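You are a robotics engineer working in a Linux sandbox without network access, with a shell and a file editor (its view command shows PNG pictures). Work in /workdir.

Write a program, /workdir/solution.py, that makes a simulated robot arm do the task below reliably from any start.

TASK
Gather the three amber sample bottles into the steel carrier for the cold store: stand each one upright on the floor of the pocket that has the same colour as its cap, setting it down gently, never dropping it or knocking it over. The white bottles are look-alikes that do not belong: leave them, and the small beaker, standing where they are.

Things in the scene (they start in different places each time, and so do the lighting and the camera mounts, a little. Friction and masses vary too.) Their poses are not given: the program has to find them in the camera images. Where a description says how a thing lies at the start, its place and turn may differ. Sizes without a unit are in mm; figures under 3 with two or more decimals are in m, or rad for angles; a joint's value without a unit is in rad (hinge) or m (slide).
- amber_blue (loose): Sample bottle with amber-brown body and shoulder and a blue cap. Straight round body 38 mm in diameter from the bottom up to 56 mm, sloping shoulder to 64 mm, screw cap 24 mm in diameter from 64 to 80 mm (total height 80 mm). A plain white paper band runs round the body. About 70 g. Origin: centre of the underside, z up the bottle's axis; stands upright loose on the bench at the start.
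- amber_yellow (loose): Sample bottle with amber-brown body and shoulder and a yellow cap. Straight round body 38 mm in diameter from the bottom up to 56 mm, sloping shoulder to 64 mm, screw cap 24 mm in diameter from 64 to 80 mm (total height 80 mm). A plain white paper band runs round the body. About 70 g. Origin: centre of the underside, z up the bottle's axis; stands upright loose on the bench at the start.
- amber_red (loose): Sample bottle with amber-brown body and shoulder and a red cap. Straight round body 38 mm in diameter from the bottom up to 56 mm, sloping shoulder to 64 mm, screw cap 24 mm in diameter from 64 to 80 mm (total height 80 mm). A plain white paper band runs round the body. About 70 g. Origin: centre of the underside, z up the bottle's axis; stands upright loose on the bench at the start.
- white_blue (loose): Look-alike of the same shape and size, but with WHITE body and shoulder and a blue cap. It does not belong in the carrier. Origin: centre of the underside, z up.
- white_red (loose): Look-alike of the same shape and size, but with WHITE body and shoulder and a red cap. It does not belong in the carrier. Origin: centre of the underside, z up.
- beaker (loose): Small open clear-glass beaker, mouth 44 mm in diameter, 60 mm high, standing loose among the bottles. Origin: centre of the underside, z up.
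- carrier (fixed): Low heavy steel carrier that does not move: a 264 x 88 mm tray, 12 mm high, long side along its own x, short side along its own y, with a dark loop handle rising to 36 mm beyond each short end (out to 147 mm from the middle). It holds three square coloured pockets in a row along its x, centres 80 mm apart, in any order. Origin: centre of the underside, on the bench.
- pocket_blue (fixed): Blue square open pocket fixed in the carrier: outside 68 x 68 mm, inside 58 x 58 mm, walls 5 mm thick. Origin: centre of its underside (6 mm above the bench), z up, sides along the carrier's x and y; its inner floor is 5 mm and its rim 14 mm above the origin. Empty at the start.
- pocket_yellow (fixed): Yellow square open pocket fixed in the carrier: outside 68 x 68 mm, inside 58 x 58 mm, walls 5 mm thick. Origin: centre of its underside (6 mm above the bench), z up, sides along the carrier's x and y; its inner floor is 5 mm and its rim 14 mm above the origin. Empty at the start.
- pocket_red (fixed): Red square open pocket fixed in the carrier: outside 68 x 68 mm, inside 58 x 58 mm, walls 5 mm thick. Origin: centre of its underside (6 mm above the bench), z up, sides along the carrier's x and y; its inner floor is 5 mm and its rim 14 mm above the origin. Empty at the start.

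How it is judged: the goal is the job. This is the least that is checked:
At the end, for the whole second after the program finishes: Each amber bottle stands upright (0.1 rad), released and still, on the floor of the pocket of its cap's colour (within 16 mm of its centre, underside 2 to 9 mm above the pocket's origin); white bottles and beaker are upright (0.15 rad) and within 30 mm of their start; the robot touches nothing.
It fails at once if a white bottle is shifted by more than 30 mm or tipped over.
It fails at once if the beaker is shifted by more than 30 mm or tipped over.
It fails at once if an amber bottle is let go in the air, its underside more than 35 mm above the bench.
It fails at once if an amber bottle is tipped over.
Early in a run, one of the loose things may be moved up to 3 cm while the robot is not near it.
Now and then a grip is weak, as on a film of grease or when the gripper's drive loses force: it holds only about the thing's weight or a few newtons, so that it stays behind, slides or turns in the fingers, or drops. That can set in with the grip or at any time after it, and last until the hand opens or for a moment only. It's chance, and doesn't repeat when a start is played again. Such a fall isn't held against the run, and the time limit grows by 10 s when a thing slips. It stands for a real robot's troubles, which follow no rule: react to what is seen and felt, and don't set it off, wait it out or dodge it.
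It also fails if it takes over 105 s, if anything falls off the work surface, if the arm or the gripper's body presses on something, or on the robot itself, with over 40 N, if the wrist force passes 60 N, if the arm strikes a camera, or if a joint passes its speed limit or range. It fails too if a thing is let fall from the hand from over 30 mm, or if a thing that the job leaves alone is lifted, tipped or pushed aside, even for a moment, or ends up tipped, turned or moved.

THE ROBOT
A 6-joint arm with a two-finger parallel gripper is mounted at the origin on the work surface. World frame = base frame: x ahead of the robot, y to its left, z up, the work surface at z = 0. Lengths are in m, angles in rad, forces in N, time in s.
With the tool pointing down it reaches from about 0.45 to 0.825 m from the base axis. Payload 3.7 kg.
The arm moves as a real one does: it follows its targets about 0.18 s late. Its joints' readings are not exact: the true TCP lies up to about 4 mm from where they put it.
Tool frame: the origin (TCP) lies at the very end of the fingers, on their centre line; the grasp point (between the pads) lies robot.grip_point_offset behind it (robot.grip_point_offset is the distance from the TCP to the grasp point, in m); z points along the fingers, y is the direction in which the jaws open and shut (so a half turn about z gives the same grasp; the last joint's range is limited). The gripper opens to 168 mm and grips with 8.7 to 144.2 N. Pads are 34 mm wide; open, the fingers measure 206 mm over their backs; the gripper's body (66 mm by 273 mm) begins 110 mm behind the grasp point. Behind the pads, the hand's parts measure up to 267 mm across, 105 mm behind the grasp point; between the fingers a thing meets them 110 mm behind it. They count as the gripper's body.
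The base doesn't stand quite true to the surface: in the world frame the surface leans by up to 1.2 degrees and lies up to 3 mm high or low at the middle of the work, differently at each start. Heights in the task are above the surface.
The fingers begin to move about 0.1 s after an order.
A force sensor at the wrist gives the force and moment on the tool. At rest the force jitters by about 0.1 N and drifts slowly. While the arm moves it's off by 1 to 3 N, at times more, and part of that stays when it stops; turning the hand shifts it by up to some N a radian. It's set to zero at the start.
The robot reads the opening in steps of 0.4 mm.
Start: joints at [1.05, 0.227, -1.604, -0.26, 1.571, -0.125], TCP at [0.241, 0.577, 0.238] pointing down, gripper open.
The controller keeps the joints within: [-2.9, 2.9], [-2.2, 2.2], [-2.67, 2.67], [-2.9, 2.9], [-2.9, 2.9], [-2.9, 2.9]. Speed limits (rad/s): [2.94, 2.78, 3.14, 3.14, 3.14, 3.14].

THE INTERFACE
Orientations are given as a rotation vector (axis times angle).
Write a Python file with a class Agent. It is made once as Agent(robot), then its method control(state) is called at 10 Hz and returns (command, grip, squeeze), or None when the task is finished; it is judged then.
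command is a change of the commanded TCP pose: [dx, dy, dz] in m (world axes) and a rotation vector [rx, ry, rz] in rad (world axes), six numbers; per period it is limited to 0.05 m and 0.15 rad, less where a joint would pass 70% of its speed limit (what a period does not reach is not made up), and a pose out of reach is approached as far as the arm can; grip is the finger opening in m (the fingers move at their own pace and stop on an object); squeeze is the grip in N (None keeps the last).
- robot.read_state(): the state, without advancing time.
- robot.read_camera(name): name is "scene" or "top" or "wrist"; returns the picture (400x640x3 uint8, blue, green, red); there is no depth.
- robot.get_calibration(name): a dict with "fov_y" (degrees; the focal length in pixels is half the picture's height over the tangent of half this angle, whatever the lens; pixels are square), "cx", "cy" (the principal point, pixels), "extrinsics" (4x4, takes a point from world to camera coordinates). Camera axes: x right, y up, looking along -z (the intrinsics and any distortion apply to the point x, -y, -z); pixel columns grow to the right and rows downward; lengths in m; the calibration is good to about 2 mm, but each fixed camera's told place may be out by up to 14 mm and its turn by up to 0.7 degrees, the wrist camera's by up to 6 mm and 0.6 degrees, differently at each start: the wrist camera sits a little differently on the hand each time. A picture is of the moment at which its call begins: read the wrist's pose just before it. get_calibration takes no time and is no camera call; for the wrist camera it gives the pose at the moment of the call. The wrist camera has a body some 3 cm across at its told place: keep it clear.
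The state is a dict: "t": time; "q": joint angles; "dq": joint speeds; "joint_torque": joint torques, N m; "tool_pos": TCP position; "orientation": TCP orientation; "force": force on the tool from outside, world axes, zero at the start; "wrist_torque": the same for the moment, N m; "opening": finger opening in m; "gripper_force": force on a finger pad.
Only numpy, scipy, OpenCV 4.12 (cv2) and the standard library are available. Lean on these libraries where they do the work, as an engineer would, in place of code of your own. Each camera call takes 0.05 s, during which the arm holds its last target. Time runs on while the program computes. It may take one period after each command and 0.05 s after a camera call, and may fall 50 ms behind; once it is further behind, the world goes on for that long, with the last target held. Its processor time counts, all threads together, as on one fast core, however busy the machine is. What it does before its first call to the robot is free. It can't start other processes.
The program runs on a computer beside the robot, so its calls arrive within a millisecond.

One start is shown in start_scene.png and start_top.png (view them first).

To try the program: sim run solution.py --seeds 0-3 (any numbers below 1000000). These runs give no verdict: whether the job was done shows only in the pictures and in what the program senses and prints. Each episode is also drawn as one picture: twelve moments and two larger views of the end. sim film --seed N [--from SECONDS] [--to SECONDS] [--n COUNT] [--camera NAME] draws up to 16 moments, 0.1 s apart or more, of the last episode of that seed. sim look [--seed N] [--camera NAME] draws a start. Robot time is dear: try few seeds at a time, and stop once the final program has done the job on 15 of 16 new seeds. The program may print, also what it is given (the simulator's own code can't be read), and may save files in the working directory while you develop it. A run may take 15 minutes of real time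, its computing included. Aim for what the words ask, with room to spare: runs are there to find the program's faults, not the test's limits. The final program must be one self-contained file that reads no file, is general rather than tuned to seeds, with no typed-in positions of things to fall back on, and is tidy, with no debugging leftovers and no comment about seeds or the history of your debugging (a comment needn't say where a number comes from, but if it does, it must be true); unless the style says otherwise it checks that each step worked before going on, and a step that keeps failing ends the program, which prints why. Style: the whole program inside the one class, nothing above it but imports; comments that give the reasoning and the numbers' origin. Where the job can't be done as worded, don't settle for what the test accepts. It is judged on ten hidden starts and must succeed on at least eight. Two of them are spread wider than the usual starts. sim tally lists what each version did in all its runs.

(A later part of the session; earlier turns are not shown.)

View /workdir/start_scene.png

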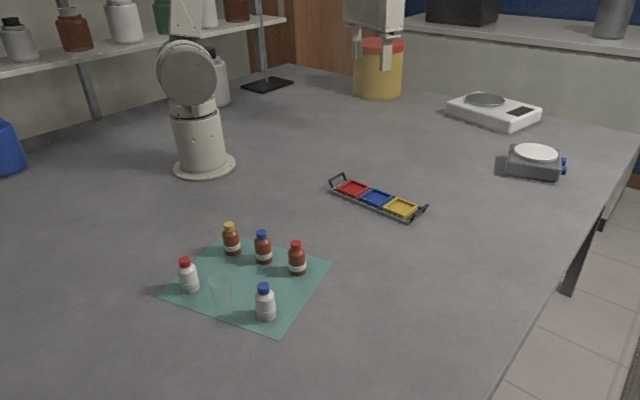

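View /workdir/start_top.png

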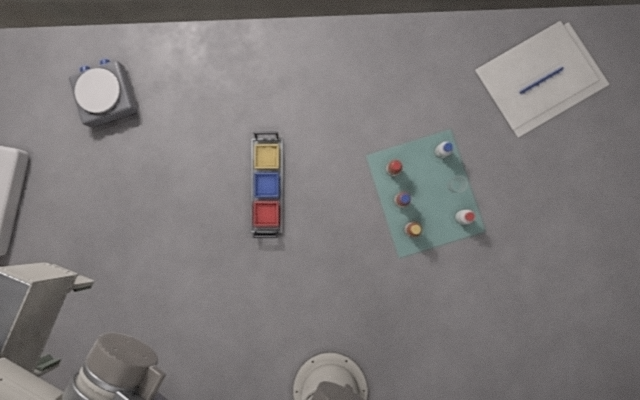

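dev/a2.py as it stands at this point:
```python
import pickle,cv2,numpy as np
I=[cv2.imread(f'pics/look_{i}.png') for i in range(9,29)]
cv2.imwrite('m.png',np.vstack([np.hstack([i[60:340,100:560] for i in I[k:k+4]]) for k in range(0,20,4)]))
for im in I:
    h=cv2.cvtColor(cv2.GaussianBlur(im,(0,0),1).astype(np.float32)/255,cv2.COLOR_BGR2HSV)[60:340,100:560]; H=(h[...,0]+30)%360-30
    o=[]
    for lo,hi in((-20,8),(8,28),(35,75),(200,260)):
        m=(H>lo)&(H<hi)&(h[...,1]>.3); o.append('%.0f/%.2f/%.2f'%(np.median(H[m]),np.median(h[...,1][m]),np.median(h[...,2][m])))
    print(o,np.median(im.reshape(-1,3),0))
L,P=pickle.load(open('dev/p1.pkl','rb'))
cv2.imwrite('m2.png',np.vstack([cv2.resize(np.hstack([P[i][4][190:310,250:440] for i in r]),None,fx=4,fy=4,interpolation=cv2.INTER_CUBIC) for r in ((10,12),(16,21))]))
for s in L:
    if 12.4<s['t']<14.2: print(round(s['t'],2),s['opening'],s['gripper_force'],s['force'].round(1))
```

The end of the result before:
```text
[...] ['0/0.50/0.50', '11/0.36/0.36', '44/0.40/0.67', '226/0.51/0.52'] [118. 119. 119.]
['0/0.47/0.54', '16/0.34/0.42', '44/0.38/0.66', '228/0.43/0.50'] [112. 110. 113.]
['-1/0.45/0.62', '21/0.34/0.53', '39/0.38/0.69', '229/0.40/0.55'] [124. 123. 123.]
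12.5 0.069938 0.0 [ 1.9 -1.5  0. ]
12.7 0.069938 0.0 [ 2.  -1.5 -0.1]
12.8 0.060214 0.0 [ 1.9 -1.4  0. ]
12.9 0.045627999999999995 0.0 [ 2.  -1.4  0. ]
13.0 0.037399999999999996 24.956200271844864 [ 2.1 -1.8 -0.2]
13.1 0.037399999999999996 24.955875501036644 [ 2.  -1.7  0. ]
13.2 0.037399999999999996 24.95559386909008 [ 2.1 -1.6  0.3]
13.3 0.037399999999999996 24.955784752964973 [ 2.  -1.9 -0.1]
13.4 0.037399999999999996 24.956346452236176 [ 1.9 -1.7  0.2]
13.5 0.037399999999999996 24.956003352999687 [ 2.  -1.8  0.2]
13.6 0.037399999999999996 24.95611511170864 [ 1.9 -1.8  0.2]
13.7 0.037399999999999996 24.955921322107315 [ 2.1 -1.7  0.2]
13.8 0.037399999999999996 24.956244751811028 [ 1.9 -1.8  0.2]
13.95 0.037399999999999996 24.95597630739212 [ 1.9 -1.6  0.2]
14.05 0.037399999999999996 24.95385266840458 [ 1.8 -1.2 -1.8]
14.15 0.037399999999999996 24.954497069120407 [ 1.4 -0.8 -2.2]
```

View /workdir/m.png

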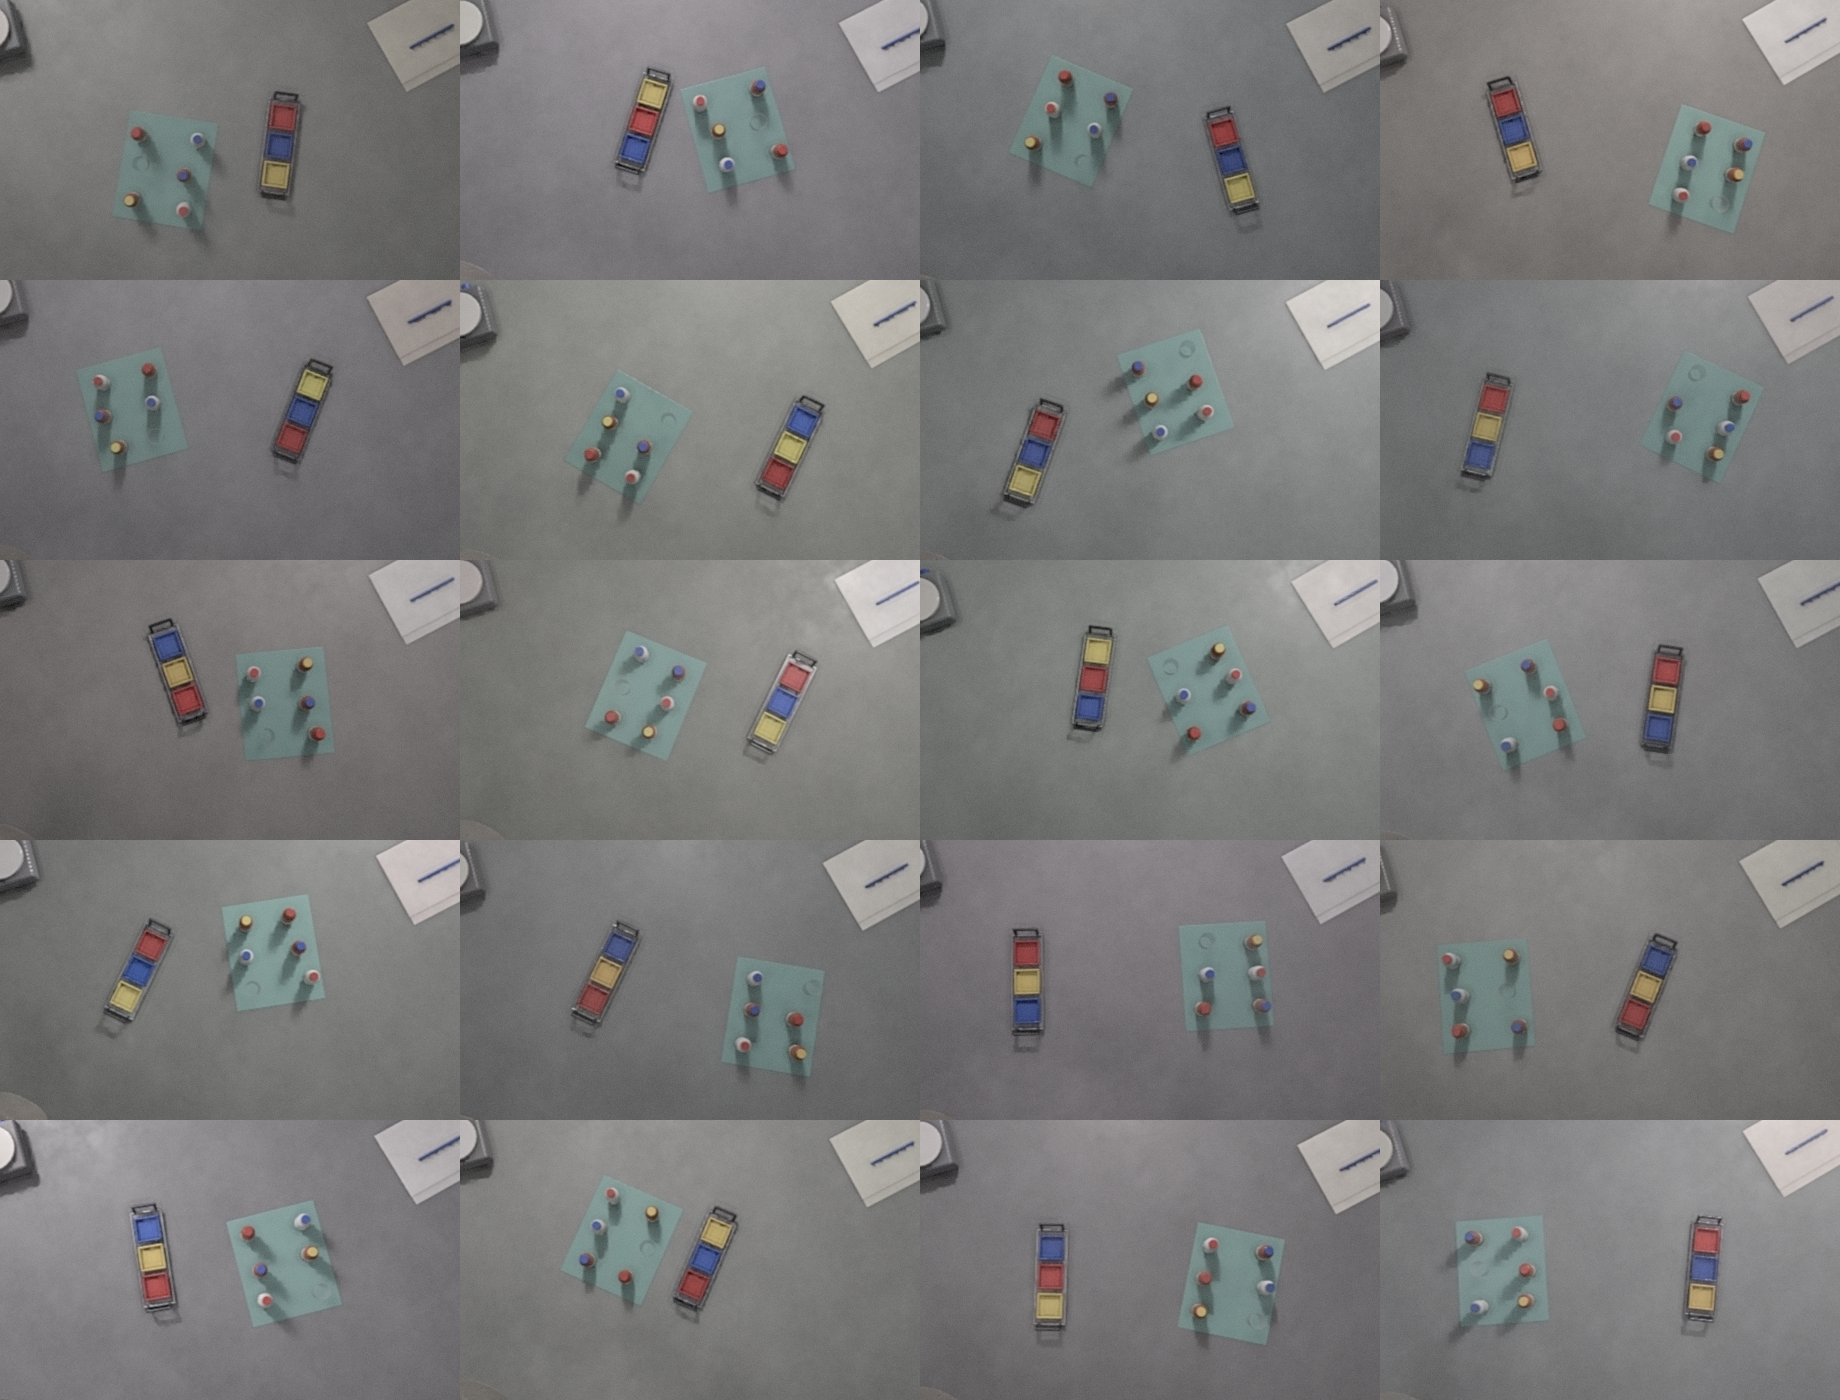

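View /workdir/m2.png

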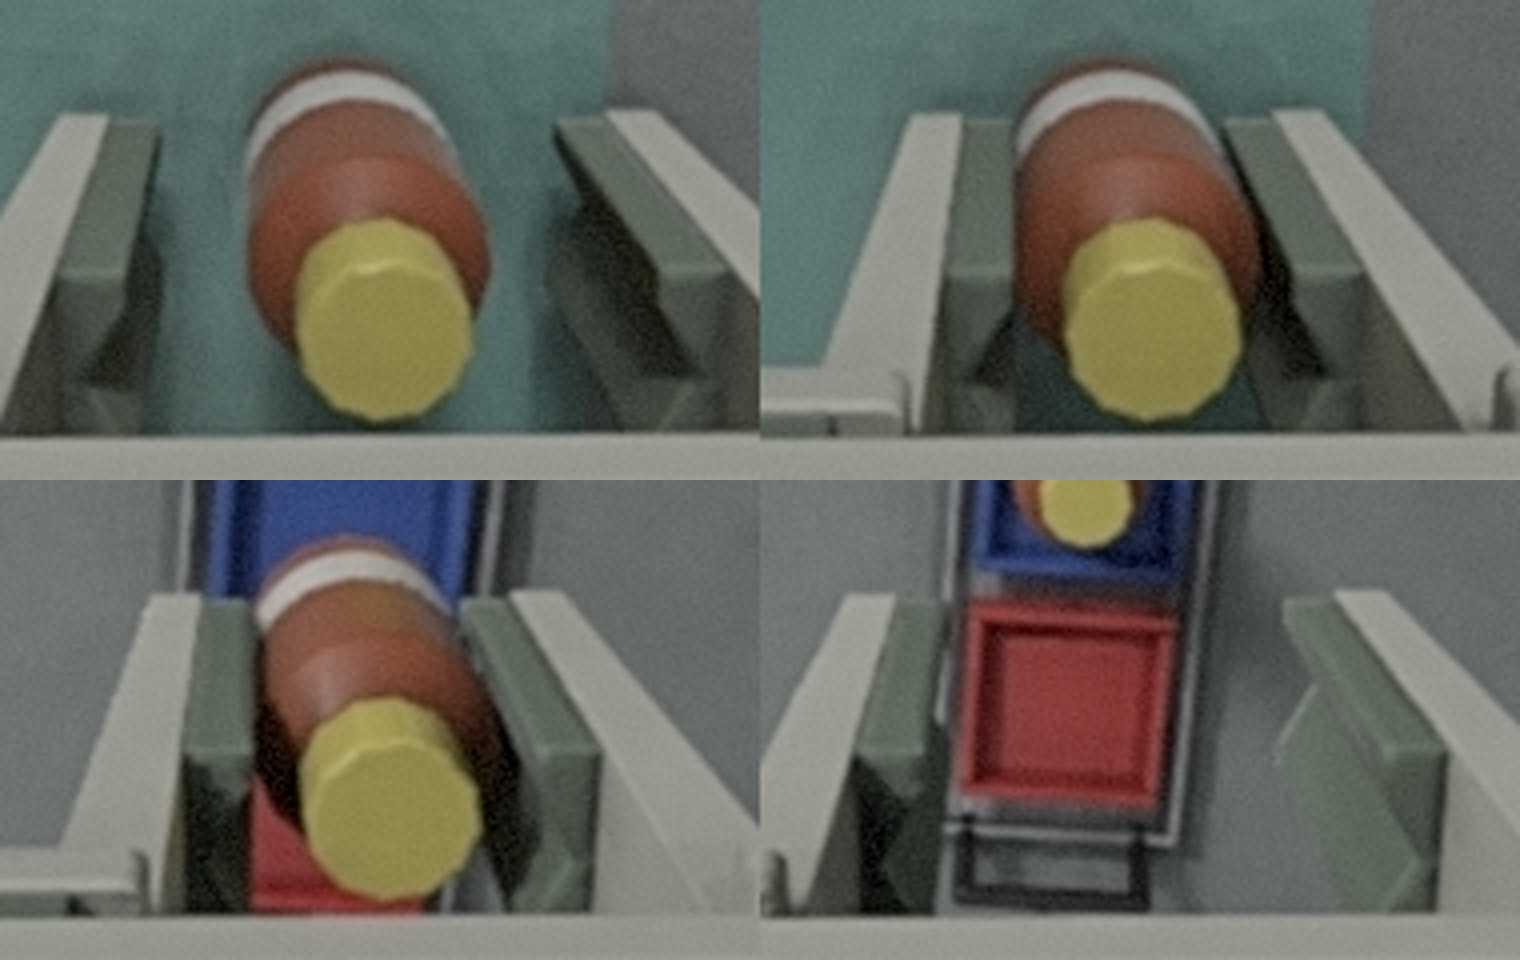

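```bash
cd /workdir; cat > solution.py <<'E'
from itertools import product
from types import SimpleNamespace

import cv2
import numpy as np
from scipy import ndimage, optimize, sparse
from scipy.sparse.csgraph import dijkstra
from scipy.spatial.transform import Rotation


class Agent:
    """Stands each amber bottle in the carrier pocket of its cap's colour.

    The top camera only says where to look. Wrist pictures from several sides
    then give the wrist camera's true mounting, the lean of the bench and the
    place of every thing. Each bottle is gripped low on its body and carried
    just above the bench along a free lane, so that one that slips neither
    falls far nor lands on another. Its cap is watched all the way.

    The job is written as generators that yield one command per period. A step
    that keeps failing raises RuntimeError, which ends the program.
    Units are m, rad, N and s; "height" is always measured from the bench.
    """

    # Sizes from the task's description.
    BODY_RADIUS, CAP_RADIUS, CAP_TOP, SHOULDER = 0.019, 0.012, 0.080, 0.059
    BEAKER_RADIUS, BEAKER_TOP = 0.022, 0.060
    POCKET_SIDE, POCKET_PITCH, POCKET_FLOOR, POCKET_RIM = 0.068, 0.080, 0.011, 0.020
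    POCKET_PLAY = 0.010             # (58 mm inside - 38 mm bottle) / 2
    TRAY_HALF = (0.132, 0.044)
    FINGER_THICKNESS = 0.019        # (206 mm over the backs - 168 mm opening) / 2
    FINGER_HALF_WIDTH = 0.019       # 34 mm pads, but never less than the bottle between them
    REACH = (0.45, 0.81)            # the stated reach, less 15 mm at full stretch

    # Hue in degrees. Pictures show red at 0, amber at 10 to 21, yellow at 38 to 53
    # and blue at 224 to 229; the limits lie between these.
    HUES = {"red": (-25, 7), "amber": (7, 29), "yellow": (31, 75), "blue": (205, 260)}
    COLOURS = ("red", "yellow", "blue")

    GRIP_HEIGHT = 0.018             # fingertips above the underside: 9 mm over the rim when seated
    SQUEEZE = 25.0                  # ample for a 0.7 N bottle
    OPEN_WIDE, OPEN_PICK, OPEN_RELEASE = 0.168, 0.062, 0.054
    HOVER, OVERVIEW = 0.115, 0.30   # fingertips clear every cap / camera takes in the whole group

    # Height of a carried bottle's underside: in the open, over the 20 mm rims, over other things.
    LIFT_OPEN, LIFT_TRAY, LIFT_HOP = 0.012, 0.028, 0.110
    MIN_GAP = 0.008                 # a thing nearer than this is passed over, not passed by
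    SLIP = 0.004                    # about 3 pixels of cap movement in the wrist picture
    BUMP = 8.0                      # well over the force sensor's 1 to 3 N error in motion
    TRIES = 5                       # grips per bottle

    def __init__(self, robot):
        self.robot = robot
        self.state = None
        self.pos = self.rot = None          # commanded TCP pose
        self.opening = self.OPEN_WIDE
        self.mount = np.zeros(6)            # wrist camera's error: turn and shift in its own frame
        self.plane = np.zeros(3)            # bench: z = a x + b y + c
        self.sightings = []                 # (name, view, pixel, height) for the calibration
        self.things = {}                    # (kind, colour) -> xy
        self.script = self.job()

    def control(self, state):
        self.state = state
        try:
            return next(self.script), self.opening, self.SQUEEZE
        except StopIteration:
            print("Done: the three amber bottles stand in their pockets.")
        except RuntimeError as reason:
            print(f"Stopped at {state['t']:.1f} s: {reason}")
        return None

    # ------------------------------------------------------------------ the job

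    def job(self):
        self.pos = np.array(self.state["tool_pos"])
        self.rot = Rotation.from_rotvec(self.state["orientation"])
        yield from self.survey()
        tries = dict.fromkeys(self.COLOURS, 0)
        while True:
            waiting = [c for c in self.COLOURS if not self.seated(c)]
            if not waiting:
                yield from self.look_over(self.carrier()[0], self.HOVER + 0.06)
                if all(self.seated(c) for c in self.COLOURS):
                    return
                continue
            # The cheapest route first: taking that bottle away opens lanes for the others.
            colour = min(waiting, key=lambda c: self.plan(c).cost)
            while not self.seated(colour):
                tries[colour] += 1
                if tries[colour] > self.TRIES:
                    raise RuntimeError(f"the {colour} bottle is not in its pocket after {self.TRIES} tries")
                yield from self.transfer(colour)
            if len(waiting) > 1:
                yield from self.look_over(self.group_centre(), self.OVERVIEW)

    def survey(self):
        """Find everything, and calibrate the wrist camera and the bench on the way."""
        for attempt in range(2):
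            view = self.photo("top")
            pockets = self.find_pockets(view, (0.55, 0.0), 0.65)
            bottles = self.find_bottles(view, (0.55, 0.0), (0.35, 0.6))
            if len(pockets) == 3 and len(bottles) >= 2:
                break
            if attempt:
                raise RuntimeError("the top camera does not show the carrier and the bottles")
            # The arm may be hiding them: park it on the other side.
            parked = self.pos * (1, -1, 1)
            yield from self.move(parked, self.pointing_down(self.bearing(parked)))
        self.things = {**pockets, **bottles}

        # Turning the hand between pictures exposes the camera's sideways error and
        # leaning it the lengthways one. The carrier comes first since it cannot move.
        for turn, lean in ((0.7, 0.25), (0.0, 0.0), (-0.7, -0.25)):
            centre = self.carrier()[0]
            view = yield from self.view_from_above(centre, 0.22, turn, lean)
            self.note(view, self.find_pockets(view, centre, 0.2))
        self.calibrate()
        spots = [self.things["pocket", c] for c in self.COLOURS]
        length = max(np.linalg.norm(a - b) for a, b in product(spots, spots))
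        if len(self.sightings) < 6 or abs(length - 2 * self.POCKET_PITCH) > 0.006:
            raise RuntimeError("the wrist camera's pictures of the pockets do not fit the carrier")

        for turn, lean in ((-0.7, 0.2), (0.6, -0.2)):
            yield from self.look_over(self.group_centre(), self.OVERVIEW - 0.03, turn, lean)
        yield from self.look_over(self.group_centre(), self.OVERVIEW)
        needed = [("amber", c) for c in self.COLOURS] + [("white", "red"), ("white", "blue"), ("beaker", "clear")]
        for turn in (-1.2, 1.2, None):
            missing = [" ".join(name) for name in needed if name not in self.things]
            if not missing:
                return
            if turn is None:
                raise RuntimeError("not found: " + ", ".join(missing))
            yield from self.look_over(self.group_centre(), self.OVERVIEW - 0.05, turn)

    def transfer(self, colour):
        """One try at taking a bottle to its pocket. It ends with the hand empty and raised."""
        name = ("amber", colour)
        self.opening = self.OPEN_PICK
        route = self.plan(colour)
        for _ in range(4):
            yield from self.move(self.point(route.xy[0], self.HOVER), self.pointing_down(route.yaw[0]))
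            if name not in self.look(self.pos[:2], 0.15, beaker=False):
                yield from self.search(name)
                return
            route = self.plan(colour)
            if np.linalg.norm(route.xy[0] - self.pos[:2]) < 0.006:
                break
        else:
            raise RuntimeError(f"the {colour} bottle is seen in a different place each time")
        if route.finger_gap < 0.002:
            raise RuntimeError(f"there is no room for the fingers beside the {colour} bottle")

        hold = yield from self.grasp(colour, route)
        if hold is not None:
            yield from self.carry(hold, route)
            yield from self.set_down(hold)
            self.things[name] = self.pos[:2] + self.rot.apply(hold.cap)[:2]
            self.opening = self.OPEN_RELEASE
        else:
            self.opening = self.OPEN_PICK
        yield from self.wait_for(lambda: self.state["opening"] > self.opening - 0.002, "the fingers do not open")
        yield from self.move(self.point(self.pos[:2], self.HOVER + self.POCKET_FLOOR), self.rot, 0.25)
        if name not in self.look(self.pos[:2], 0.15, beaker=False):
            yield from self.search(name)

    def search(self, name):
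        """Look more widely for a bottle that is not where it was expected."""
        for turn in (0.0, 0.8):
            if name in (yield from self.look_over(self.things[name], self.OVERVIEW - 0.05, turn)):
                return
        raise RuntimeError(f"the {name[1]} bottle is not seen standing; it may have fallen over")

    def grasp(self, colour, route):
        """Close the fingers round the bottle. Returns how it is held, or None if it is not."""
        xy, rot = route.xy[0], self.pointing_down(route.yaw[0])
        yield from self.move(self.point(xy, self.HOVER - 0.01), rot)
        goal = self.point(xy, self.ground(xy) + self.GRIP_HEIGHT)
        if not (yield from self.move(goal, rot, 0.14, guarded=True)):
            print(f"Touched something on the way down to the {colour} bottle.")
            return None
        self.opening = 0.0
        for _ in range(10):
            before = self.state["opening"]
            yield np.zeros(6)
            if before < self.OPEN_PICK - 0.005 and abs(self.state["opening"] - before) < 0.0005:
                break
        # The pads centre the bottle only along the jaws, so its cap is measured in the hand.
        hold = SimpleNamespace(colour=colour, slide=0.0, aside=0.0,
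                               cap=np.array([0.0, 0.0, self.GRIP_HEIGHT - self.CAP_TOP]))
        cap = self.find_held_cap(hold, (0.0,))
        if abs(self.state["opening"] - 2 * self.BODY_RADIUS) > 0.003 or cap is None or abs(cap[0]) > 0.008:
            print(f"The {colour} bottle is not squarely in the fingers.")
            return None
        hold.cap = cap
        return hold

    def carry(self, hold, route):
        """Take the bottle over its pocket or, if it slips, over the nearest spot it can stand on."""
        # Aim the bottle, not the TCP, at the pocket.
        offset = self.pointing_down(route.yaw[-1]).apply(hold.cap)[:2]
        xy = route.xy - np.linspace(0, 1, len(route.xy))[:, None] * offset
        path = np.column_stack([self.point(xy, route.lift + self.GRIP_HEIGHT), route.yaw])
        start = np.r_[self.pos, route.yaw[0]]
        if (yield from self.follow(np.vstack([start, path]), np.r_[0.08, route.speed], hold)):
            return
        print(f"The {hold.colour} bottle slipped or was knocked at {self.state['t']:.1f} s.")
        yield from self.settle()
        if not self.watch(hold):
            return
        here = np.argmin(np.linalg.norm(xy - self.pos[:2], axis=1))
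        underside = self.underside(hold)
        clear = route.clear.copy()
        clear[0] = True
        # The pocket will do only if the bottle is in it or can still get over the rim.
        on_rim = underside > self.POCKET_RIM - 0.004 and self.tray_gap(xy[here]) < -0.012
        if on_rim or np.linalg.norm(xy[here] - xy[-1]) < self.POCKET_PLAY:
            clear[:] = False
            clear[-1] = True
        spots = np.flatnonzero(clear)
        goal = spots[np.argmin(abs(spots - here))]
        if goal != here:
            way = path[np.linspace(here, goal, abs(goal - here) + 1).astype(int)]
            way[:, 2] = self.pos[2] + (hold.slide if underside > 2 * self.LIFT_TRAY else 0.0)
            way = np.vstack([np.r_[self.pos, self.yaw()], way])
            yield from self.follow(way, np.full(len(way), 0.04))

    def set_down(self, hold):
        """Lower the bottle until it is felt, or seen, to stand on something."""
        yield from self.settle()
        if not self.watch(hold):
            # With the bottle gone from the fingers there is nothing to lower.
            return
        ground = self.ground(self.pos[:2] + self.rot.apply(hold.cap)[:2])
        # The last 5 mm cover the doubt about the heights, and are taken at 1 mm a period.
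        fall = self.underside(hold) - ground - 0.005
        if fall > 0.002:
            yield from self.move(self.pos - (0, 0, fall), self.rot, 0.07, guarded=True)
        force, slide = self.state["force"][2], hold.slide
        lowest = self.point(self.pos[:2], ground + self.GRIP_HEIGHT - 0.009)[2]
        while self.pos[2] > lowest:
            yield self.command(self.pos - (0, 0, 0.001), self.rot)
            felt = self.state["force"][2] - force > 2.5
            # A weak grip passes on no force: the cap is then seen to rise in the hand.
            if felt or not self.watch(hold) or hold.slide < slide - 0.003:
                yield self.halt()
                return
            slide = max(slide, hold.slide)
        raise RuntimeError(f"no ground is felt under the {hold.colour} bottle, so it is not let go")

    # ------------------------------------------------------------------ the world

    def point(self, xy, height):
        xy = np.asarray(xy)
        z = xy @ self.plane[:2] + self.plane[2] + height
        return np.concatenate([xy, np.asarray(z)[..., None]], axis=-1)

    def carrier(self):
        """The carrier's centre, and its long and short axes as rows."""
        spots = np.array([self.things["pocket", c] for c in self.COLOURS])
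        centre = spots.mean(axis=0)
        return centre, np.linalg.svd(spots - centre)[2]

    def tray_gap(self, xy):
        """Gap between the tray and a bottle at xy; negative where they overlap."""
        centre, axes = self.carrier()
        outside = abs((xy - centre) @ axes.T) - self.TRAY_HALF
        return np.linalg.norm(np.maximum(outside, 0), axis=-1) - self.BODY_RADIUS

    def in_pocket(self, xy, colour):
        # 3 mm on top of the play allows for the error of measurement.
        local = self.carrier()[1] @ (xy - self.things["pocket", colour])
        return abs(local).max() < self.POCKET_PLAY + 0.003

    def ground(self, xy):
        return self.POCKET_FLOOR if any(self.in_pocket(xy, c) for c in self.COLOURS) else 0.0

    def seated(self, colour):
        return self.in_pocket(self.things["amber", colour], colour)

    def group_centre(self):
        spots = np.array([xy for (kind, _), xy in self.things.items()
                          if kind != "pocket" and not self.ground(xy)])
        return (spots.min(axis=0) + spots.max(axis=0)) / 2

    def underside(self, hold):
        return self.state["tool_pos"][2] - self.point(self.pos[:2], self.GRIP_HEIGHT + hold.slide)[2]

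    # ------------------------------------------------------------------ planning

    def gap(self, xy, yaw, opening, colour):
        """Least distance from the fingers' outline to anything tall but the bottle being moved."""
        discs = [(spot, self.BEAKER_RADIUS if kind == "beaker" else self.BODY_RADIUS)
                 for (kind, cap), spot in self.things.items()
                 if kind != "pocket" and (kind, cap) != ("amber", colour)]
        # Each handle (132 to 147 mm from the middle, some 60 mm wide) counts as three discs.
        centre, axes = self.carrier()
        discs += [(centre + spot @ axes, 0.011) for spot in np.array([*product((-0.14, 0.14), (-0.026, 0, 0.026))])]
        cos, sin, least = np.cos(yaw), np.sin(yaw), np.inf
        for spot, radius in discs:
            dx, dy = spot[0] - xy[..., 0], spot[1] - xy[..., 1]
            across = np.maximum(abs(dx * cos + dy * sin) - self.FINGER_HALF_WIDTH, 0)
            along = np.maximum(abs(dy * cos - dx * sin) - opening / 2 - self.FINGER_THICKNESS, 0)
            least = np.minimum(least, np.sqrt(across ** 2 + along ** 2) - radius)
        return least

    def plan(self, colour):
        """Cheapest route to the pocket on a grid of places (10 mm) and turns of the hand (15 degrees)."""
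        start, goal, cell = self.things["amber", colour], self.things["pocket", colour], 0.01
        spots = np.array(list(self.things.values()))
        low = np.floor((spots.min(axis=0) - 0.1 - start) / cell).astype(int)
        high = np.ceil((spots.max(axis=0) + 0.1 - start) / cell).astype(int)
        grid = start + cell * np.moveaxis(np.mgrid[low[0]:high[0] + 1, low[1]:high[1] + 1], 0, -1)
        # Half a turn holds every grasp, and keeps the last joint far from its limits.
        yaws = self.bearing(start + goal) + np.radians(np.arange(-90, 91, 15))

        def crowding(gap):
            return np.maximum(1 - gap / 0.04, 0) ** 2

        # Cost per metre: 1 in the open, more near things and over the tray, far more over things.
        gap = self.gap(grid[:, :, None], yaws, 2 * self.BODY_RADIUS, colour)
        radius = np.linalg.norm(grid, axis=-1)
        beyond = np.maximum(np.maximum(self.REACH[0] - radius, radius - self.REACH[1]), 0)
        rate = (1 + 6 * crowding(gap) + 15 * (gap < self.MIN_GAP + 0.003)
                + (3 * (self.tray_gap(grid) < 0.015) + 5000 * beyond)[..., None])
        node = np.arange(rate.size).reshape(rate.shape)
        edges = []
        for step in ((1, 0, 0), (0, 1, 0), (1, 1, 0), (1, -1, 0), (0, 0, 1)):
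            a = tuple(slice(max(-s, 0), n - max(s, 0)) for s, n in zip(step, rate.shape))
            b = tuple(slice(max(s, 0), n - max(-s, 0)) for s, n in zip(step, rate.shape))
            # Travel along the jaws is preferred: a pad then pushes the bottle, not just friction.
            sideways = step[0] * np.cos(yaws) + step[1] * np.sin(yaws)
            length = 0.025 if step[2] else cell * np.sqrt(step[0] ** 2 + step[1] ** 2 + 2 * sideways ** 2)
            edges.append((node[a], node[b], (rate[a] + rate[b]) / 2 * length))

        # An extra node joins all the possible grasps, each at the cost of its closeness to neighbours.
        def end_cost(gap):
            return 0.4 * crowding(gap) + 5 * (gap < 0.005) + 50 * (gap < 0.002)

        pick_gap = self.gap(start, yaws, self.OPEN_PICK, colour)
        edges.append((np.full(len(yaws), rate.size), node[-low[0], -low[1]],
                      1e-6 + end_cost(pick_gap) + 0.03 * abs(yaws - self.yaw())))
        tails, heads, costs = (np.concatenate([edge[k].ravel() for edge in edges]) for k in range(3))
        graph = sparse.csr_matrix((costs, (tails, heads)), shape=(rate.size + 1,) * 2)
        cost, previous = dijkstra(graph, directed=False, indices=rate.size, return_predecessors=True)
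        ends = node[tuple(np.round((goal - start) / cell).astype(int) - low)]
        total = cost[ends] + end_cost(self.gap(goal, yaws, self.OPEN_RELEASE, colour))
        chain = [ends[np.argmin(total)]]
        while previous[chain[-1]] != rate.size:
            chain.append(previous[chain[-1]])
        i, j, k = np.unravel_index(chain[::-1], rate.shape)
        way = np.vstack([np.column_stack([grid[i, j], yaws[k]]), np.r_[goal, yaws[k[-1]]]])
        return self.finish_route(way, colour, total.min(), pick_gap[k[0]])

    def finish_route(self, way, colour, cost, finger_gap):
        """Smooth the grid path, then give it heights and speeds from the gaps it really has."""
        way = ndimage.zoom(way, (4, 1), order=1, mode="nearest")
        padded = np.pad(way, ((16, 16), (0, 0)), "reflect", reflect_type="odd")
        way = ndimage.gaussian_filter1d(padded, 5, axis=0, radius=16)[16:-16]
        xy, yaw = way[:, :2], way[:, 2]
        gap, tray = self.gap(xy, yaw, 2 * self.BODY_RADIUS, colour), self.tray_gap(xy)
        needed = np.select([gap < self.MIN_GAP, tray < 0.012], [self.LIFT_HOP, self.LIFT_TRAY], self.LIFT_OPEN)
        run = np.r_[0, np.cumsum(np.linalg.norm(np.diff(xy, axis=0), axis=1))]
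        lift = (needed - abs(run[:, None] - run)).max(axis=1)       # ramps of 45 degrees
        # The arm's lag cuts corners in proportion to speed, so narrow places are taken slowly.
        speed = np.minimum(np.interp(gap, (0.01, 0.05), (0.07, 0.18)), np.interp(tray, (0.01, 0.05), (0.07, 0.18)))
        clear = (tray > 0.008) & (self.gap(xy, yaw, self.OPEN_PICK, colour) > 0.005)
        return SimpleNamespace(xy=xy, yaw=yaw, lift=lift, speed=speed, clear=clear, cost=cost, finger_gap=finger_gap)

    # ------------------------------------------------------------------ motion

    @staticmethod
    def bearing(xy):
        return np.arctan2(xy[1], xy[0])

    @staticmethod
    def pointing_down(yaw):
        return Rotation.from_euler("xz", (np.pi, yaw))

    def yaw(self):
        return self.bearing(self.rot.apply((1, 0, 0)))

    def command(self, pos, rot):
        change = np.r_[pos - self.pos, (rot * self.rot.inv()).as_rotvec()]
        self.pos, self.rot = np.array(pos), rot
        return change

    def halt(self):
        """Take the target back to where the lagging arm has got to."""
        return self.command(self.state["tool_pos"], self.rot)

    def wait_for(self, condition, failure):
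        for _ in range(20):
            if condition():
                return
            yield np.zeros(6)
        raise RuntimeError(failure)

    def settle(self):
        yield np.zeros(6)
        yield from self.wait_for(lambda: abs(self.state["dq"]).max() < 0.02, "the arm does not come to rest")

    def move(self, pos, rot, speed=0.42, guarded=False):
        """Move in an arc about the base, easing in and out. False if a guarded move touched something."""
        for _ in range(3):
            start, first = self.pos, self.rot
            turn = (rot * first.inv()).as_rotvec()
            polar = np.array([(np.hypot(*p[:2]), self.bearing(p), p[2]) for p in (start, pos)])
            length = np.linalg.norm((polar[1] - polar[0]) * (1, polar[:, 0].max(), 1))
            # A cosine ease peaks at pi/2 times its mean speed; 1.2 rad/s is within the limit per period.
            duration = max(np.pi / 2 * max(length / speed, np.linalg.norm(turn) / 1.2), 2 * np.sqrt(length))
            force = self.state["force"]
            for share in (1 - np.cos(np.linspace(0, np.pi, int(duration / 0.1) + 2)[1:])) / 2:
                radius, angle, z = polar[0] + share * (polar[1] - polar[0])
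                yield self.command((radius * np.cos(angle), radius * np.sin(angle), z),
                                   Rotation.from_rotvec(share * turn) * first)
                if guarded and np.linalg.norm(self.state["force"] - force) > self.BUMP:
                    yield self.halt()
                    return False
            yield from self.settle()
            reached = Rotation.from_rotvec(self.state["orientation"])
            if np.linalg.norm(self.state["tool_pos"] - pos) < 0.004 and (reached * rot.inv()).magnitude() < 0.02:
                return True
            # What the controller cut short is not made up, so start again from where the arm is.
            self.pos, self.rot = np.array(self.state["tool_pos"]), reached
        raise RuntimeError(f"the arm does not reach {np.round(pos, 3)}")

    def follow(self, path, speed, hold=None):
        """Follow rows of (x, y, z, yaw). Stops and returns False on a bump, or if the hold changes."""
        # Counting a radian as 0.22 m keeps turns within the limit per period.
        steps = np.linalg.norm(np.diff(path, axis=0) * (1, 1, 1, 0.22), axis=1)
        run = np.r_[0, np.cumsum(steps + 1e-9)]
        speed = np.r_[0.02, speed[1:-1], 0.02]
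        speed = np.sqrt((speed ** 2 + 2 * 0.35 * abs(run[:, None] - run)).min(axis=1))     # 0.35 m/s^2
        times = np.r_[0, np.cumsum(np.diff(run) * 2 / (speed[1:] + speed[:-1]))]
        period = 0.15 if hold else 0.1      # a picture adds 0.05 s to each period
        forces = [self.state["force"]]
        for t in np.arange(period, times[-1] + period, period):
            *pos, yaw = (np.interp(t, times, column) for column in path.T)
            yield self.command(pos, self.pointing_down(yaw))
            # The sensor's zero wanders as the hand turns, so only a recent change counts.
            bumped = np.linalg.norm(self.state["force"] - forces[-4:][0]) > self.BUMP
            forces.append(self.state["force"])
            if bumped or (hold and not (self.watch(hold) and max(abs(hold.slide), hold.aside) < self.SLIP)):
                yield self.halt()
                return False
        return True

    # ------------------------------------------------------------------ looking

    def view_from_above(self, centre, height, turn=0.0, lean=0.0):
        """Take a wrist picture with centre in the middle of what the hand does not hide."""
        rot = self.pointing_down(self.bearing(centre) + turn) * Rotation.from_euler("x", lean)
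        # The camera sits about 85 mm along the tool's x; the hand hides the near quarter of its picture.
        pos = self.point(centre, 0.04) - rot.apply((0.055, 0, height - 0.04))
        radius = np.hypot(*pos[:2])
        pos[:2] *= np.clip(radius, self.REACH[0] + 0.01, self.REACH[1] - 0.04) / radius
        self.opening = self.OPEN_WIDE
        yield from self.move(pos, rot)
        return self.photo("wrist")

    def look_over(self, centre, height, turn=0.0, lean=0.0):
        view = yield from self.view_from_above(centre, height, turn, lean)
        return self.look(centre, 0.2, beaker=height > 0.2, view=view)

    def look(self, centre, half, beaker, view=None):
        """Bring the places of the loose things up to date from one wrist picture."""
        view = view or self.photo("wrist")
        seen = self.find_bottles(view, centre, half)
        self.note(view, seen)
        self.calibrate()
        if beaker:
            self.things.update(self.find_beaker(view, centre, half))
        return seen

    def photo(self, camera):
        lens = self.robot.get_calibration(camera)
        state = self.robot.read_state()
        image = self.robot.read_camera(camera)
        focal = image.shape[0] / 2 / np.tan(np.radians(lens["fov_y"]) / 2)
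        intrinsics = np.array([[focal, 0, -lens["cx"]], [0, -focal, -lens["cy"]], [0, 0, -1]])
        return SimpleNamespace(image=image, intrinsics=intrinsics, extrinsics=np.array(lens["extrinsics"]),
                               on_wrist=camera == "wrist", state=state)

    def projection(self, view):
        mount = self.mount if view.on_wrist else np.zeros(6)
        return view.intrinsics @ np.column_stack([cv2.Rodrigues(mount[:3])[0], mount[3:]]) @ view.extrinsics

    def homography(self, view, height):
        """Takes world (x, y, 1) at the given height to the picture."""
        return self.projection(view) @ np.array([[1, 0, 0], [0, 1, 0], self.plane + (0, 0, height), [0, 0, 1]])

    @staticmethod
    def transform(matrix, xy):
        mapped = matrix @ np.r_[xy, 1]
        return mapped[:2] / mapped[2]

    def rectify(self, view, centre, half, height):
        """The picture redrawn on a level at that height, at 1 mm a pixel, and its corner's xy."""
        half = np.broadcast_to(half, 2)
        corner = np.asarray(centre) - half
        to_world = np.array([[0.001, 0, corner[0]], [0, 0.001, corner[1]], [0, 0, 1]])
        patch = cv2.warpPerspective(view.image, self.homography(view, height) @ to_world,
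                                    tuple(np.round(half * 2000).astype(int) + 1),
                                    flags=cv2.WARP_INVERSE_MAP | cv2.INTER_LINEAR, borderMode=cv2.BORDER_REPLICATE)
        return cv2.GaussianBlur(patch.astype(np.float32), (0, 0), 0.9), corner

    def colour_masks(self, patch):
        hue, saturation, value = cv2.split(cv2.cvtColor(patch / 255, cv2.COLOR_BGR2HSV))
        hue = np.where(hue > 300, hue - 360, hue)
        # Glare takes the colours' saturation down to about 0.35; the bench's stays below 0.15.
        vivid = (saturation > 0.22) & (value > 0.12)
        masks = {name: vivid & (hue > low) & (hue <= high) for name, (low, high) in self.HUES.items()}
        masks["white"] = saturation < 0.2
        return masks

    @staticmethod
    def roundness(patch, radius, faint):
        """At each pixel, how well the edges at that radius run round it: 1 for a perfect circle.

        Edges count by direction alone once they are stronger than faint (grey levels a
        pixel), so the rim of clear glass scores like that of a cap.
        """
        gx, gy = (cv2.Sobel(patch, -1, dx, 1 - dx, scale=1 / 8) for dx in (1, 0))
        xx, yy, xy = (cv2.transform(p, np.ones((1, 3))) for p in (gx * gx, gy * gy, gx * gy))
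        strength = xx + yy + 3 * faint ** 2
        size = int(radius * 1000) + 4
        y, x = np.mgrid[-size:size + 1, -size:size + 1]
        ring = np.exp(-(np.hypot(x, y) - radius * 1000) ** 2 / 2)
        kernel = ring / ring.sum() * np.exp(2j * np.arctan2(y, x))
        return cv2.filter2D((xx - yy) / strength, -1, kernel.real) + cv2.filter2D(2 * xy / strength, -1, kernel.imag)

    @staticmethod
    def peak(score):
        """The highest score and its place in m from the corner, to a fraction of a pixel."""
        _, best, _, (column, row) = cv2.minMaxLoc(score)
        top, left = max(row - 2, 0), max(column - 2, 0)
        weights = np.maximum(score[top:row + 3, left:column + 3] - 0.8 * best, 1e-9)
        return best, (ndimage.center_of_mass(weights)[::-1] + np.array([left, top])) / 1000

    def cap_scores(self, patch, colours):
        """For each colour, the roundness at a cap's size wherever a cap's worth of it is seen."""
        masks, roundness = self.colour_masks(patch), self.roundness(patch, self.CAP_RADIUS, 2.0)
        return {c: roundness * (cv2.blur(masks[c].astype(np.float32), (13, 13)) > 0.6) for c in colours}

    def find_pockets(self, view, centre, half):
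        # A pocket's outline includes its outer wall, which shows from 12 to 20 mm up.
        patch, corner = self.rectify(view, centre, half, self.POCKET_RIM - 0.004)
        masks, found = self.colour_masks(patch), {}
        for colour in self.COLOURS:
            mask = cv2.morphologyEx(masks[colour].astype(np.uint8), cv2.MORPH_OPEN, np.ones((3, 3)))
            for outline in cv2.findContours(mask, cv2.RETR_EXTERNAL, cv2.CHAIN_APPROX_SIMPLE)[0]:
                sides = np.array(cv2.minAreaRect(outline)[1]) / 1000
                if abs(sides - self.POCKET_SIDE).max() < 0.009:
                    moments = cv2.moments(cv2.convexHull(outline))
                    xy = corner + np.array([moments["m10"], moments["m01"]]) / moments["m00"] / 1000
                    if np.linalg.norm(xy) < self.REACH[1] + 0.05:
                        found["pocket", colour] = xy
        return found

    def find_bottles(self, view, centre, half):
        """Upright bottles: a round cap of some colour, with an amber or a white shoulder about it."""
        patch, corner = self.rectify(view, centre, half, self.CAP_TOP)
        found = {}
        for colour, score in self.cap_scores(patch, self.COLOURS).items():
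            for _ in range(3):
                best, place = self.peak(score)
                if best < 0.4:
                    break
                cv2.circle(score, tuple((place * 1000).astype(int)), 25, 0, -1)
                xy = corner + place
                masks = self.colour_masks(self.rectify(view, xy, 0.02, self.SHOULDER)[0])
                shoulder = abs(np.hypot(*np.mgrid[-20:21, -20:21]) - 15.5) < 1.5
                amber, white = (masks[kind][shoulder].mean() for kind in ("amber", "white"))
                if max(amber, white) > 0.25 and np.linalg.norm(xy) < self.REACH[1] + 0.05:
                    found.setdefault(("amber" if amber > 0.25 else "white", colour), xy)
        return found

    def find_beaker(self, view, centre, half):
        """The beaker shows only as a faint ring where no bottle stands."""
        patch, corner = self.rectify(view, centre, half, self.BEAKER_TOP)
        score = self.roundness(patch, self.BEAKER_RADIUS - 0.0007, 0.5)
        allowed = np.ones(score.shape, np.uint8)
        name = ("beaker", "clear")
        for (kind, _), xy in self.things.items():
            if kind != "beaker":
                cv2.circle(allowed, tuple(((xy - corner) * 1000).astype(int)), 60 if kind == "pocket" else 38, 0, -1)
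        best, place = self.peak(score * allowed)
        return {name: corner + place} if best > 0.42 else {}

    def find_held_cap(self, hold, slides):
        """The cap's centre in the tool frame, taken at its gripped depth, or None if it is not there."""
        view = self.photo("wrist")
        tool, origin = Rotation.from_rotvec(view.state["orientation"]), view.state["tool_pos"]
        best, pixel = 0.35, None
        for slide in slides:
            cap = origin + tool.apply(hold.cap + (0, 0, slide))
            height = cap[2] - self.point(cap[:2], 0)[2]
            patch, corner = self.rectify(view, cap[:2], 0.026, height)
            score, place = self.peak(self.cap_scores(patch, [hold.colour])[hold.colour])
            if score > best:
                best, pixel = score, self.transform(self.homography(view, height), corner + place)
        if pixel is None:
            return None
        pose = np.block([[tool.as_matrix(), origin[:, None]], [np.zeros(3), 1]])
        to_picture = self.projection(view) @ pose
        hold.eye = -np.linalg.solve(to_picture[:, :3], to_picture[:, 3])
        ray = np.linalg.solve(to_picture[:, :3], np.r_[pixel, 1])
        return hold.eye + ray * (hold.cap[2] - hold.eye[2]) / ray[2]

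    def watch(self, hold):
        """Measure how far the bottle has slid down in the fingers. False if it has left them."""
        cap = self.find_held_cap(hold, (-0.008, 0.0, 0.008, 0.016, 0.026))
        if cap is None:
            return False
        # The camera looks in from the side, so its ray to the cap cuts the bottle's axis at the cap's depth.
        ray = cap - hold.eye
        nearest = hold.eye + ray * ((hold.cap - hold.eye)[:2] @ ray[:2]) / (ray[:2] @ ray[:2])
        hold.slide, hold.aside = nearest[2] - hold.cap[2], np.linalg.norm((nearest - hold.cap)[:2])
        return True

    # ------------------------------------------------------------------ calibration

    def note(self, view, seen):
        """Keep the pixels at which things were seen; they outlive any calibration."""
        for name, xy in seen.items():
            drawn = self.POCKET_RIM - 0.004 if name[0] == "pocket" else self.CAP_TOP
            height = drawn if name[0] == "pocket" else drawn + self.ground(xy)
            self.sightings.append((name, view, self.transform(self.homography(view, drawn), xy), height))

    def calibrate(self):
        """Fit the camera's mounting and the bench so that all pictures of a thing agree on its place."""
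        if not self.sightings:
            return
        names, views, pixels, heights = zip(*self.sightings)
        to_world = np.linalg.inv([view.extrinsics for view in views])
        rays = np.array([np.linalg.solve(view.intrinsics, np.r_[pixel, 1]) for view, pixel in zip(views, pixels)])

        def places(mount, plane):
            turn = cv2.Rodrigues(mount[:3])[0]
            eyes = to_world[:, :3] @ np.r_[-mount[3:] @ turn, 1]
            directions = np.einsum("nij,nj->ni", to_world[:, :3, :3], rays @ turn)
            normal = np.r_[-plane[:2], 1]
            depth = (plane[2] + np.array(heights) - eyes @ normal) / (directions @ normal)
            return (eyes + depth[:, None] * directions)[:, :2]

        # Each sighting is compared with the one before of the same thing. The Cauchy
        # loss sets aside the pairs between which the thing was moved.
        latest, pairs = {}, []
        for index, name in enumerate(names):
            if name in latest:
                pairs.append((latest[name], index))
            latest[name] = index
        before, after = np.array(pairs, int).reshape(-1, 2).T
        middle = self.carrier()[0]

        def misfit(x):
            xy = places(x[:6], x[6:])
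            apart = (xy[after] - xy[before]) / 0.0007
            apart /= np.sqrt(1 + (apart ** 2).sum(axis=1, keepdims=True) / 16)
            # The stated tolerances (0.6 degrees, 6 mm, 1.2 degrees) hold what the pictures leave open.
            return np.r_[apart.ravel(), x[:3] / 0.007, x[3:6] / 0.004, x[6:8] / 0.012, (x[6:] @ np.r_[middle, 1]) / 0.008]

        fit = optimize.least_squares(misfit, np.r_[self.mount, self.plane], x_scale=0.005, max_nfev=30).x
        self.mount, self.plane = fit[:6], fit[6:]
        xy = places(self.mount, self.plane)
        for name, index in latest.items():
            self.things[name] = xy[[n == name for n in names]].mean(axis=0) if name[0] == "pocket" else xy[index]
E
cat > dev/wrap.py <<'E'

import pickle, time, os
_Base = Agent
class Agent(_Base):
    def __init__(s, robot):
        super().__init__(robot); s._views=[]; s._states=[]; s._ev=[]; np.set_printoptions(precision=1,suppress=True,linewidth=200)
    def _p(s,*a): s._ev.append('%.1f '%s.state['t']+' '.join(str(x) for x in a))
    def photo(s,c):
        v=super().photo(c); s._views.append(v); return v
    def control(s,st):
        s._states.append(st)
        try: r=super().control(st)
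        except Exception:
            import traceback; print(traceback.format_exc()); r=None
        if r is None:
            n=len([f for f in os.listdir('/workdir/dev/logs') if f.endswith('pkl')])
            print('log',n)
            open(f'/workdir/dev/logs/{n}.txt','w').write('\n'.join(s._ev)+'\n')
            pickle.dump(dict(views=s._views,states=s._states,sight=s.sightings,things=s.things,mount=s.mount,plane=s.plane),open(f'/workdir/dev/logs/{n}.pkl','wb'))
            print('final', {c:(s.carrier()[1]@(s.things['amber',c]-s.things['pocket',c]))*1e3 for c in s.COLOURS if ('amber',c) in s.things})
        return r
    def look(s,*a,**k):
        old=dict(s.things); r=super().look(*a,**k); s._views[-1].tag=(a,{x:y for x,y in k.items() if x!='view'},dict(s.things),s.mount,s.plane)
        s._p('look',len(s._views)-1,' '.join('%s%s:%.1f'%(n[0][0],n[1][0],1e3*np.linalg.norm(s.things[n]-old.get(n,s.things[n]))) for n in sorted(s.things) if n in r or (n[0]=='beaker' and s.things[n] is not old.get(n))),'| mount',s.mount*1e3,'plane',s.plane*1e3)
        return r
    def grasp(s,c,route):
        s._p('grasp',c,'cost %.2f fgap %.0f maxlift %.0f mingap %.0f yaw %.0f..%.0f r %.2f..%.2f'%(route.cost,route.finger_gap*1e3,route.lift.max()*1e3,1e3*s.gap(route.xy,route.yaw,.038,c).min(),*np.degrees(route.yaw[[0,-1]]),np.linalg.norm(route.xy,axis=1).min(),np.linalg.norm(route.xy,axis=1).max()))
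        h=yield from super().grasp(c,route); s._w=[]
        s._p(' held',h and h.cap*1e3,s.state['opening'],s.state['gripper_force']); return h
    def watch(s,h):
        r=super().watch(h); s._w.append('%.1f'%(h.slide*1e3) if r else 'X'); return r
    def set_down(s,h):
        s._p(' carried',' '.join(s._w)); s._w=[]
        yield from super().set_down(h)
        s._p(' down',' '.join(s._w),'| underside %.1f'%(s.underside(h)*1e3),s.state['force'])
E
mkdir -p dev/logs; cat > dev/go.sh <<'E'
cd /workdir; cat solution.py dev/wrap.py $2 > dev/run.py; sim run dev/run.py --seeds $1
E
cat > dev/a3.py <<'E'
import sys,pickle,cv2,time,numpy as np
sys.path.insert(0,'.')
from solution import *
L,P=pickle.load(open('dev/p1.pkl','rb'))
class Rb:
    def get_calibration(s,n): return s.p[3]
    def read_state(s): return s.p[2]
    def read_camera(s,n): return s.p[4]
rb=Rb(); a=Agent(rb); np.set_printoptions(precision=4,suppress=True)
rb.p=P[0]; v=a.photo('top'); t=time.time()
a.things={**a.find_pockets(v,(.55,0),.65),**a.find_bottles(v,(.55,0),(.35,.6))}; print(a.things,time.time()-t)
for i in (3,4,5,8,9):
    rb.p=P[i]; t=time.time(); s=a.look(a.group_centre(),.2,i<6); print(i,s,a.things.get(('beaker','clear')),a.mount,a.plane,time.time()-t)
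h=SimpleNamespace(colour='yellow',cap=np.array([0,0,-.06]))
rb.p=P[12]; h.cap=a.find_held_cap(h,(0,)); print(h.cap)
for i in (13,14,16,18,20):
    rb.p=P[i]; t=time.time(); print(a.watch(h),h.slide,h.aside,time.time()-t)
a.rot=a.pointing_down(0)
for c in a.COLOURS:
    t=time.time(); r=a.plan(c); print(c,r.cost,r.finger_gap,r.lift.max(),r.yaw[[0,-1]],time.time()-t)
rb.p=P[0]
for i in list(range(1,7))+list(range(9,29)):
    v.image=cv2.imread(f'pics/look_{i}.png'); a.plane*=0
    print(i,len(a.find_pockets(v,(.55,0),.65)),sorted(a.find_bottles(v,(.55,0),(.35,.6))))
E
python3 dev/a3.py
```

```text
{('white', 'red'): array([0.453 , 0.3341]), ('amber', 'red'): array([0.5522, 0.2211]), ('amber', 'yellow'): array([0.6416, 0.1948]), ('white', 'blue'): array([0.4537, 0.2068])} 0.17977309226989746
Traceback (most recent call last):
  File "/workdir/dev/a3.py", line 13, in <module>
    rb.p=P[i]; t=time.time(); s=a.look(a.group_centre(),.2,i<6); print(i,s,a.things.get(('beaker','clear')),a.mount,a.plane,time.time()-t)
                                       ~~~~~~~~~~~~~~^^
  File "/workdir/solution.py", line 283, in group_centre
    if kind != "pocket" and not self.ground(xy)])
                                ~~~~~~~~~~~^^^^
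  File "/workdir/solution.py", line 276, in ground
    return self.POCKET_FLOOR if any(self.in_pocket(xy, c) for c in self.COLOURS) else 0.0
                                ~~~^^^^^^^^^^^^^^^^^^^^^^^^^^^^^^^^^^^^^^^^^^^^^
  File "/workdir/solution.py", line 276, in <genexpr>
    return self.POCKET_FLOOR if any(self.in_pocket(xy, c) for c in self.COLOURS) else 0.0
                                    ~~~~~~~~~~~~~~^^^^^^^
  File "/workdir/solution.py", line 272, in in_pocket
    local = self.carrier()[1] @ (xy - self.things["pocket", colour])
            ~~~~~~~~~~~~^^
  File "/workdir/solution.py", line 260, in carrier
    spots = np.array([self.things["pocket", c] for c in self.COLOURS])
                      ~~~~~~~~~~~^^^^^^^^^^^^^
KeyError: ('pocket', 'red')
```

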